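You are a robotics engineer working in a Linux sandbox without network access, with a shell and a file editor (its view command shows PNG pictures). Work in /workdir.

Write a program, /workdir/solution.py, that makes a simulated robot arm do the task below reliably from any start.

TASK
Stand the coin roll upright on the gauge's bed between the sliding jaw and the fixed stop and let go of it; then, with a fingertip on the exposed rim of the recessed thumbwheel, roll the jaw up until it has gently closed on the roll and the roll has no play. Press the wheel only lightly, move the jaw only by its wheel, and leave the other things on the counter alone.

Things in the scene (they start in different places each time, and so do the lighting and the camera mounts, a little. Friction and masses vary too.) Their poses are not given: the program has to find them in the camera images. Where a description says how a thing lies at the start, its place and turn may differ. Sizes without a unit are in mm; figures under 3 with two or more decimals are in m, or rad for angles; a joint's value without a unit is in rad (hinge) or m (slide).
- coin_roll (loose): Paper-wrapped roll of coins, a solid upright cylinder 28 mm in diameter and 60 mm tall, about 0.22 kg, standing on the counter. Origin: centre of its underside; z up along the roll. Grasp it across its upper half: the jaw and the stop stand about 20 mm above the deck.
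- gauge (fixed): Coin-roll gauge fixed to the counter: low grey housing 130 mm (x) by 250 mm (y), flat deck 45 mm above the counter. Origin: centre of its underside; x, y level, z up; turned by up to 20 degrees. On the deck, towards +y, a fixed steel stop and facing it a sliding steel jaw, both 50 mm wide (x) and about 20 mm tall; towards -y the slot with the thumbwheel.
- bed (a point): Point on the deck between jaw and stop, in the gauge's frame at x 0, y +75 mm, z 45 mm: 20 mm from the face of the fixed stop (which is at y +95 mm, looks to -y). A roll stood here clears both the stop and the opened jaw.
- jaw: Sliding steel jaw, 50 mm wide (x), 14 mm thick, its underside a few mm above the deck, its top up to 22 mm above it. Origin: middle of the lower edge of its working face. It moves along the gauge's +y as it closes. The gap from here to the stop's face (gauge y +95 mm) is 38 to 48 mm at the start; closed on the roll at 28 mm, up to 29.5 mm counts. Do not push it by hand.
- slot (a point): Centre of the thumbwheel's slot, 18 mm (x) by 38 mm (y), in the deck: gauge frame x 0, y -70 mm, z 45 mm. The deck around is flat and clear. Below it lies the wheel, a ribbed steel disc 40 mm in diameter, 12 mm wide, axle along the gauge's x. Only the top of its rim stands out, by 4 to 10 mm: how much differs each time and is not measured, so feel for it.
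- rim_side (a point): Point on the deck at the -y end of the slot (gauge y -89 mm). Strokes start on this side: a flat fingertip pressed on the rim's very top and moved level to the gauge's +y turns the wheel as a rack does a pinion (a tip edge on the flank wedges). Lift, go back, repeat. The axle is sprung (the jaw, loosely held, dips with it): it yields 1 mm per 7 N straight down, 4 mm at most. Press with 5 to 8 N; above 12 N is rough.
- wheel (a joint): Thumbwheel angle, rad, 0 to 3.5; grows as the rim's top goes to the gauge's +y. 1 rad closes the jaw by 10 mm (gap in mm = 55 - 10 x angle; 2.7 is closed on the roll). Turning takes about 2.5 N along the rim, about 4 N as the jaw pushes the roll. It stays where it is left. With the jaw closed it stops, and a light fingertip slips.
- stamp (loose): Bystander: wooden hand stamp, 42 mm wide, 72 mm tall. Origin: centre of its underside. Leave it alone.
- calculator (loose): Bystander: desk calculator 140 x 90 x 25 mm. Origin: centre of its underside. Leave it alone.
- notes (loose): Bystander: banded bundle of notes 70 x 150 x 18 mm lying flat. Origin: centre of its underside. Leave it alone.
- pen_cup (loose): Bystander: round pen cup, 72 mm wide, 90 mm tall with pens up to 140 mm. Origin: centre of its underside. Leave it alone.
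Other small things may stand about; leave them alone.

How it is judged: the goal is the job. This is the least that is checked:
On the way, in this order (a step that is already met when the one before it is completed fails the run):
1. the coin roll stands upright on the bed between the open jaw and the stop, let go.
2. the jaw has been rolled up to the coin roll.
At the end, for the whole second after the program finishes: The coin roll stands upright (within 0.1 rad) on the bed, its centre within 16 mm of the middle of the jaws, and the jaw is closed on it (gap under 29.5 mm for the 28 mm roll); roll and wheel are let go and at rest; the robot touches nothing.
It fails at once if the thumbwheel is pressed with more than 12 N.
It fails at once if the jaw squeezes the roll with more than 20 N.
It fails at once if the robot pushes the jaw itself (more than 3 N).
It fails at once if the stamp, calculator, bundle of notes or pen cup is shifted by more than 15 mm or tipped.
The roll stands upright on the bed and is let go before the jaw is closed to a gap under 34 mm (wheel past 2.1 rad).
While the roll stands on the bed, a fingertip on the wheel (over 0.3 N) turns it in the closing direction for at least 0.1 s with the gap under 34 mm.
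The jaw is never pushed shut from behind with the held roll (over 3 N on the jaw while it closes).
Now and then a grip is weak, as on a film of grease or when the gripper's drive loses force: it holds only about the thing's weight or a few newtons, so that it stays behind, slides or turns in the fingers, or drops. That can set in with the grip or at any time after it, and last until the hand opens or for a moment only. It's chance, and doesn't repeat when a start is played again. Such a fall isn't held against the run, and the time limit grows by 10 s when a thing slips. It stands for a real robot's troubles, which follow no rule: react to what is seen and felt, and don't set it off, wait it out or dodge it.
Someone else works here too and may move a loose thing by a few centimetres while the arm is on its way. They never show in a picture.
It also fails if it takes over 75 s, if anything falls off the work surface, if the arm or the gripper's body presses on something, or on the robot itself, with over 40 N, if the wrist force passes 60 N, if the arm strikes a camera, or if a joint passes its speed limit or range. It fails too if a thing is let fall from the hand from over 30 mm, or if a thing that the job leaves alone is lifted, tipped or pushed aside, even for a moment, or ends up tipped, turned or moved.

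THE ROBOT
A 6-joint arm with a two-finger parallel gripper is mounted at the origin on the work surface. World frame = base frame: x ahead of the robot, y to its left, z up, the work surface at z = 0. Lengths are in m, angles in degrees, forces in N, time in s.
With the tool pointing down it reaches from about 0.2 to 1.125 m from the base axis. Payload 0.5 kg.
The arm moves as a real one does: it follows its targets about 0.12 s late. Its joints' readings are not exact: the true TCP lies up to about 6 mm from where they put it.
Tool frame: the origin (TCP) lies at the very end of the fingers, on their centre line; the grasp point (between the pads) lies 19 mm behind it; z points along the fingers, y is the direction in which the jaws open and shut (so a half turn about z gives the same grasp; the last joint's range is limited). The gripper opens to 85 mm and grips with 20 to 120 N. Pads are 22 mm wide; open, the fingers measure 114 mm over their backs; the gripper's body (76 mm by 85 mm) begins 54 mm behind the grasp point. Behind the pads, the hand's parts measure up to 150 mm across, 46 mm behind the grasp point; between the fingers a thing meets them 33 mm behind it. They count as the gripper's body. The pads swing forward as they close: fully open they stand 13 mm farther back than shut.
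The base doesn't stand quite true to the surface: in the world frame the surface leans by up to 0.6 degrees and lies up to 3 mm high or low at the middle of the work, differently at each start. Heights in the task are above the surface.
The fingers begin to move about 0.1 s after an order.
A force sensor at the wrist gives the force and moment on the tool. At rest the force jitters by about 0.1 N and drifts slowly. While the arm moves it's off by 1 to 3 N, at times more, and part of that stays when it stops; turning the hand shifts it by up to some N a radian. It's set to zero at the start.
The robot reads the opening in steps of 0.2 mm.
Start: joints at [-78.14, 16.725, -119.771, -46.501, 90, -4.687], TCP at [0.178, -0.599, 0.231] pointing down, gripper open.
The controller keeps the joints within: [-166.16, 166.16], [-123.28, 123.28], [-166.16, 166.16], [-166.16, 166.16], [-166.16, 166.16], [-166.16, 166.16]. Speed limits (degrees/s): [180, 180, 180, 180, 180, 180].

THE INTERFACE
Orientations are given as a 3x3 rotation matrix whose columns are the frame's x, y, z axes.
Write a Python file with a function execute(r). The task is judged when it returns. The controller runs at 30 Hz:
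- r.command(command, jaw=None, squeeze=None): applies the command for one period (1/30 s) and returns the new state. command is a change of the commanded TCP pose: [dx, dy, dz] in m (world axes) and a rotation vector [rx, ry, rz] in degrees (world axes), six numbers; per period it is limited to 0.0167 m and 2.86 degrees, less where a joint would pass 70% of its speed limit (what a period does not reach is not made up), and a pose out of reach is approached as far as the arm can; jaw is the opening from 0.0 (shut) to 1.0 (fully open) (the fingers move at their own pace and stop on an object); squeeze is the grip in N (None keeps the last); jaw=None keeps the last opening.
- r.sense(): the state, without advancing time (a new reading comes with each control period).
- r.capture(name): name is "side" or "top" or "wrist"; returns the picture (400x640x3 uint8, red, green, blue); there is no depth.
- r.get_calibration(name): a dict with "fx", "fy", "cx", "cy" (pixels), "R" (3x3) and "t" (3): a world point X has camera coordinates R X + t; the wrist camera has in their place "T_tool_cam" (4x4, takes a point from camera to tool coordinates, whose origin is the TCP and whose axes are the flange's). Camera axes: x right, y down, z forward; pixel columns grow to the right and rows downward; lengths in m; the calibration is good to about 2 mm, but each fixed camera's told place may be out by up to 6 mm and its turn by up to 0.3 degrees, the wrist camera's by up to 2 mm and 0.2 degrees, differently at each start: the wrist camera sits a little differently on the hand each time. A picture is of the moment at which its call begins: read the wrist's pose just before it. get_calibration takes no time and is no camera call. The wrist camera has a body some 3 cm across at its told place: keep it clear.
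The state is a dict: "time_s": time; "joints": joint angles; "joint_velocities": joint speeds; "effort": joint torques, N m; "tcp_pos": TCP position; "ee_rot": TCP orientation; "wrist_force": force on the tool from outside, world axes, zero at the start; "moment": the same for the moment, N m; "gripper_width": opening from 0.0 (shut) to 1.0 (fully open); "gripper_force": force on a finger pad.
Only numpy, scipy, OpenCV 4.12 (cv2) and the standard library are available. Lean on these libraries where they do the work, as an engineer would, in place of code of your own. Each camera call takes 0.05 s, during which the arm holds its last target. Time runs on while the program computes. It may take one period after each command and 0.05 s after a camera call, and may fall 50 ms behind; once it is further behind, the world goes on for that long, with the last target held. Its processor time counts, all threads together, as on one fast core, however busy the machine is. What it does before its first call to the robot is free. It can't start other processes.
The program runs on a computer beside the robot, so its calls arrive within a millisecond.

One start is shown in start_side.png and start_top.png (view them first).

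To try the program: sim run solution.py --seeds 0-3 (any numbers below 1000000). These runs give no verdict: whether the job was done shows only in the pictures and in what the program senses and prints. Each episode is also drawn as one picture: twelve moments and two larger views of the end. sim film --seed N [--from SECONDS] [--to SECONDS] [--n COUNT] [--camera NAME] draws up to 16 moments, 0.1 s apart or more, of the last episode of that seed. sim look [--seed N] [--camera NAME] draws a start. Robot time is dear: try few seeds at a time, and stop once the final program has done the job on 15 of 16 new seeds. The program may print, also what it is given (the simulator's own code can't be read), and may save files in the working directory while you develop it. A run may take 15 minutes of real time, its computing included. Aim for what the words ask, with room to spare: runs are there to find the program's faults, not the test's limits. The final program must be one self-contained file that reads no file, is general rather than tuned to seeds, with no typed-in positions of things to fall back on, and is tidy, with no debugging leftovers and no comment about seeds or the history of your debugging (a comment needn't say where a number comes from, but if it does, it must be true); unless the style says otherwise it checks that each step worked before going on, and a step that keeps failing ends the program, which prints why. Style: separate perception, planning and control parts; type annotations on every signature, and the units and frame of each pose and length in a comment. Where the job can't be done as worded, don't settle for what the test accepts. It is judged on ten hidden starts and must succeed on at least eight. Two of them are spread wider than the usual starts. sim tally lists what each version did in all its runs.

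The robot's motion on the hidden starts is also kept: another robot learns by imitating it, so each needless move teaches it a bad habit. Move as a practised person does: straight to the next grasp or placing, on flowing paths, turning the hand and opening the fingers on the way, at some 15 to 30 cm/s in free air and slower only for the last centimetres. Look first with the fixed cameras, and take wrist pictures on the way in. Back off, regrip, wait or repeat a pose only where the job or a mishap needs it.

View /workdir/start_side.png

View /workdir/start_top.png

```bash
cd /workdir; ls -la; sim --help; sim run --help; sim look --help; sim film --help; python3 -V; nproc
```

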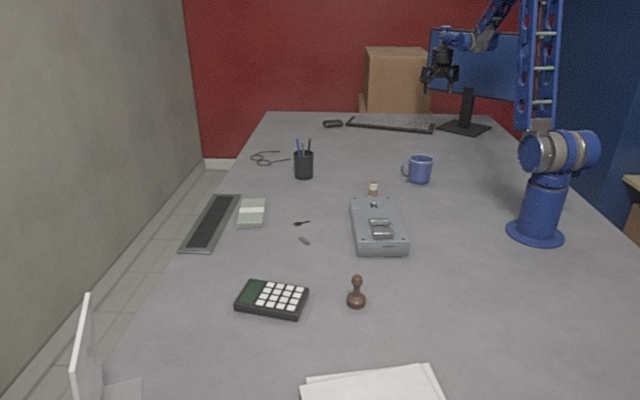

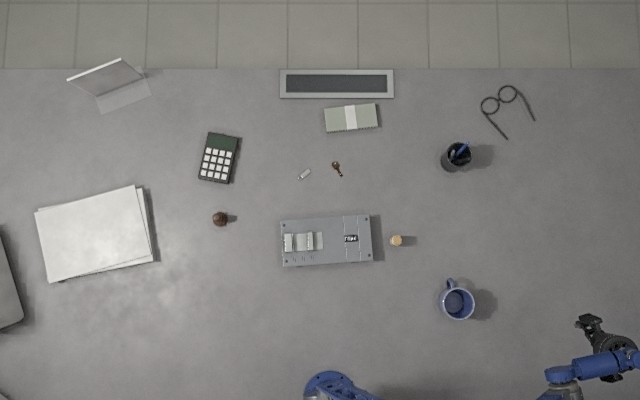

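```text
total 624
drwxr-xr-x  3 agent agent   4096 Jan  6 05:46 .
drwxr-xr-x 23 root  root    4096 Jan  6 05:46 ..
drwxr-xr-x  2 agent agent   4096 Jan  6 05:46 pics
-rw-r--r--  1 agent agent 339958 Jan  1  1970 start_side.png
-rw-r--r--  1 agent agent 286029 Jan  1  1970 start_top.png
usage: sim [-h] {run,look,film,tally} ...

positional arguments:
  {run,look,film,tally}

options:
  -h, --help            show this help message and exit
usage: sim run [-h] [--seeds SEEDS] [--film] program

positional arguments:
  program

options:
  -h, --help     show this help message and exit
  --seeds SEEDS
  --film
usage: sim look [-h] [--seed SEED] [--camera CAMERA]

options:
  -h, --help       show this help message and exit
  --seed SEED
  --camera CAMERA
usage: sim film [-h] [--seed SEED] [--from START] [--to STOP] [--n N]
                [--camera CAMERA]

options:
  -h, --help       show this help message and exit
  --seed SEED
  --from START
  --to STOP
  --n N
  --camera CAMERA
Python 3.13.15
4
```

```bash
cd /workdir; for s in 0 1 2; do sim look --seed $s --camera top; done; sim look --seed 1; sim look --seed 1 --camera wrist; ls pics; sim tally
cat > probe0.py <<'E'
import numpy as np, cv2, pickle, time
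def execute(r):
    d={}
    for n in ("top","side","wrist"):
        d[n]=(r.capture(n), r.get_calibration(n))
        print(n,d[n][1])
    d['s']=r.sense(); print(d['s'])
    pickle.dump(d,open(f"/workdir/data/start_{time.time_ns()}.pkl","wb"))
E
mkdir -p data; sim run probe0.py --seeds 0; ls data pics
```

```text
picture: /workdir/pics/look_1.png
picture: /workdir/pics/look_2.png
picture: /workdir/pics/look_3.png
picture: /workdir/pics/look_4.png
picture: /workdir/pics/look_5.png
look_1.png
look_2.png
look_3.png
look_4.png
look_5.png
no runs yet
seed 0: ran (1.45 s)
  peaks (forces smoothed over 0.04 s; joint_speed as a share of its limit): {'wrist_N': 0.06, 'joint_speed': 0.0}
  printed:
    top {'fx': 536.4906367069326, 'fy': 536.4906367069326, 'cx': 327.3289450951424, 'cy': 194.2078737057246, 'R': array([[-0.00730677, -0.99996233, -0.00468432],
           [-0.9855945 ,  0.00799317, -0.16893662],
           [ 0.1689677 ,  0.00338246, -0.98561579]]), 't': array([-0.01529763,  0.58850979,  1.4647498 ])}
    side {'fx': 417.7028576433569, 'fy': 417.7028576433569, 'cx': 321.898372254024, 'cy': 204.44334904667414, 'R': array([[-0.9981394 , -0.05825978,  0.01798684],
           [-0.04282918,  0.45995362, -0.88690943],
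           [ 0.04339804, -0.88602961, -0.46159305]]), 't': array([0.58453132, 0.08972664, 1.13397379])}
    wrist {'fx': 304.5622646825817, 'fy': 304.5622646825817, 'cx': 313.84445659794983, 'cy': 203.95364767497514, 'T_tool_cam': array([[-2.44836169e-05, -9.55767236e-01, -2.94124107e-01,
             7.56511334e-02],
           [ 9.99999785e-01,  1.69375349e-04, -6.33633954e-04,
            -6.15965245e-03],
           [ 6.55423946e-04, -2.94124059e-01,  9.55767026e-01,
            -1.42756908e-01],
           [ 0.00000000e+00,  0.00000000e+00,  0.00000000e+00,
             1.00000000e+00]])}
    {'time_s': 0.15, 'joints': array([ -78.13995268,   16.76934745, -119.84899352,  -46.47061636,
             90.00009456,   -4.68647996]), 'joint_velocities': array([ 0.0166066 , -0.00412911, -0.08695047,  0.09620048,  0.04286571,
           -0.01025355]), 'effort': array([  0.06015336, -17.22996155,   9.26983163,  -1.73758931,
            -0.0211479 ,  -0.03573395]), 'tcp_pos': array([ 0.17784055, -0.59830025,  0.23014418]), 'ee_rot': array([[ 2.84793184e-01, -9.58588840e-01, -5.28277285e-04],
           [-9.58585541e-01, -2.84793595e-01,  2.52357748e-03],
           [-2.56952320e-03, -2.12298699e-04, -9.99996676e-01]]), 'wrist_force': array([ 0.03224813,  0.0582457 , -0.02901629]), 'moment': array([ 0.0069412 , -0.00336335, -0.00265225]), 'gripper_force': 0.0, 'gripper_width': 1.0000936768149882}
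1 run
data:
start_1799214419800875423.pkl

pics:
look_1.png
look_2.png
look_3.png
look_4.png
look_5.png
```

View /workdir/pics/look_1.png

View /workdir/pics/look_2.png

View /workdir/pics/look_3.png

View /workdir/pics/look_4.png

View /workdir/pics/look_5.png

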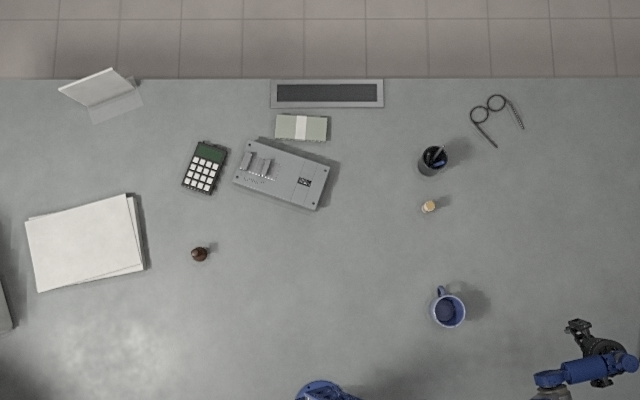

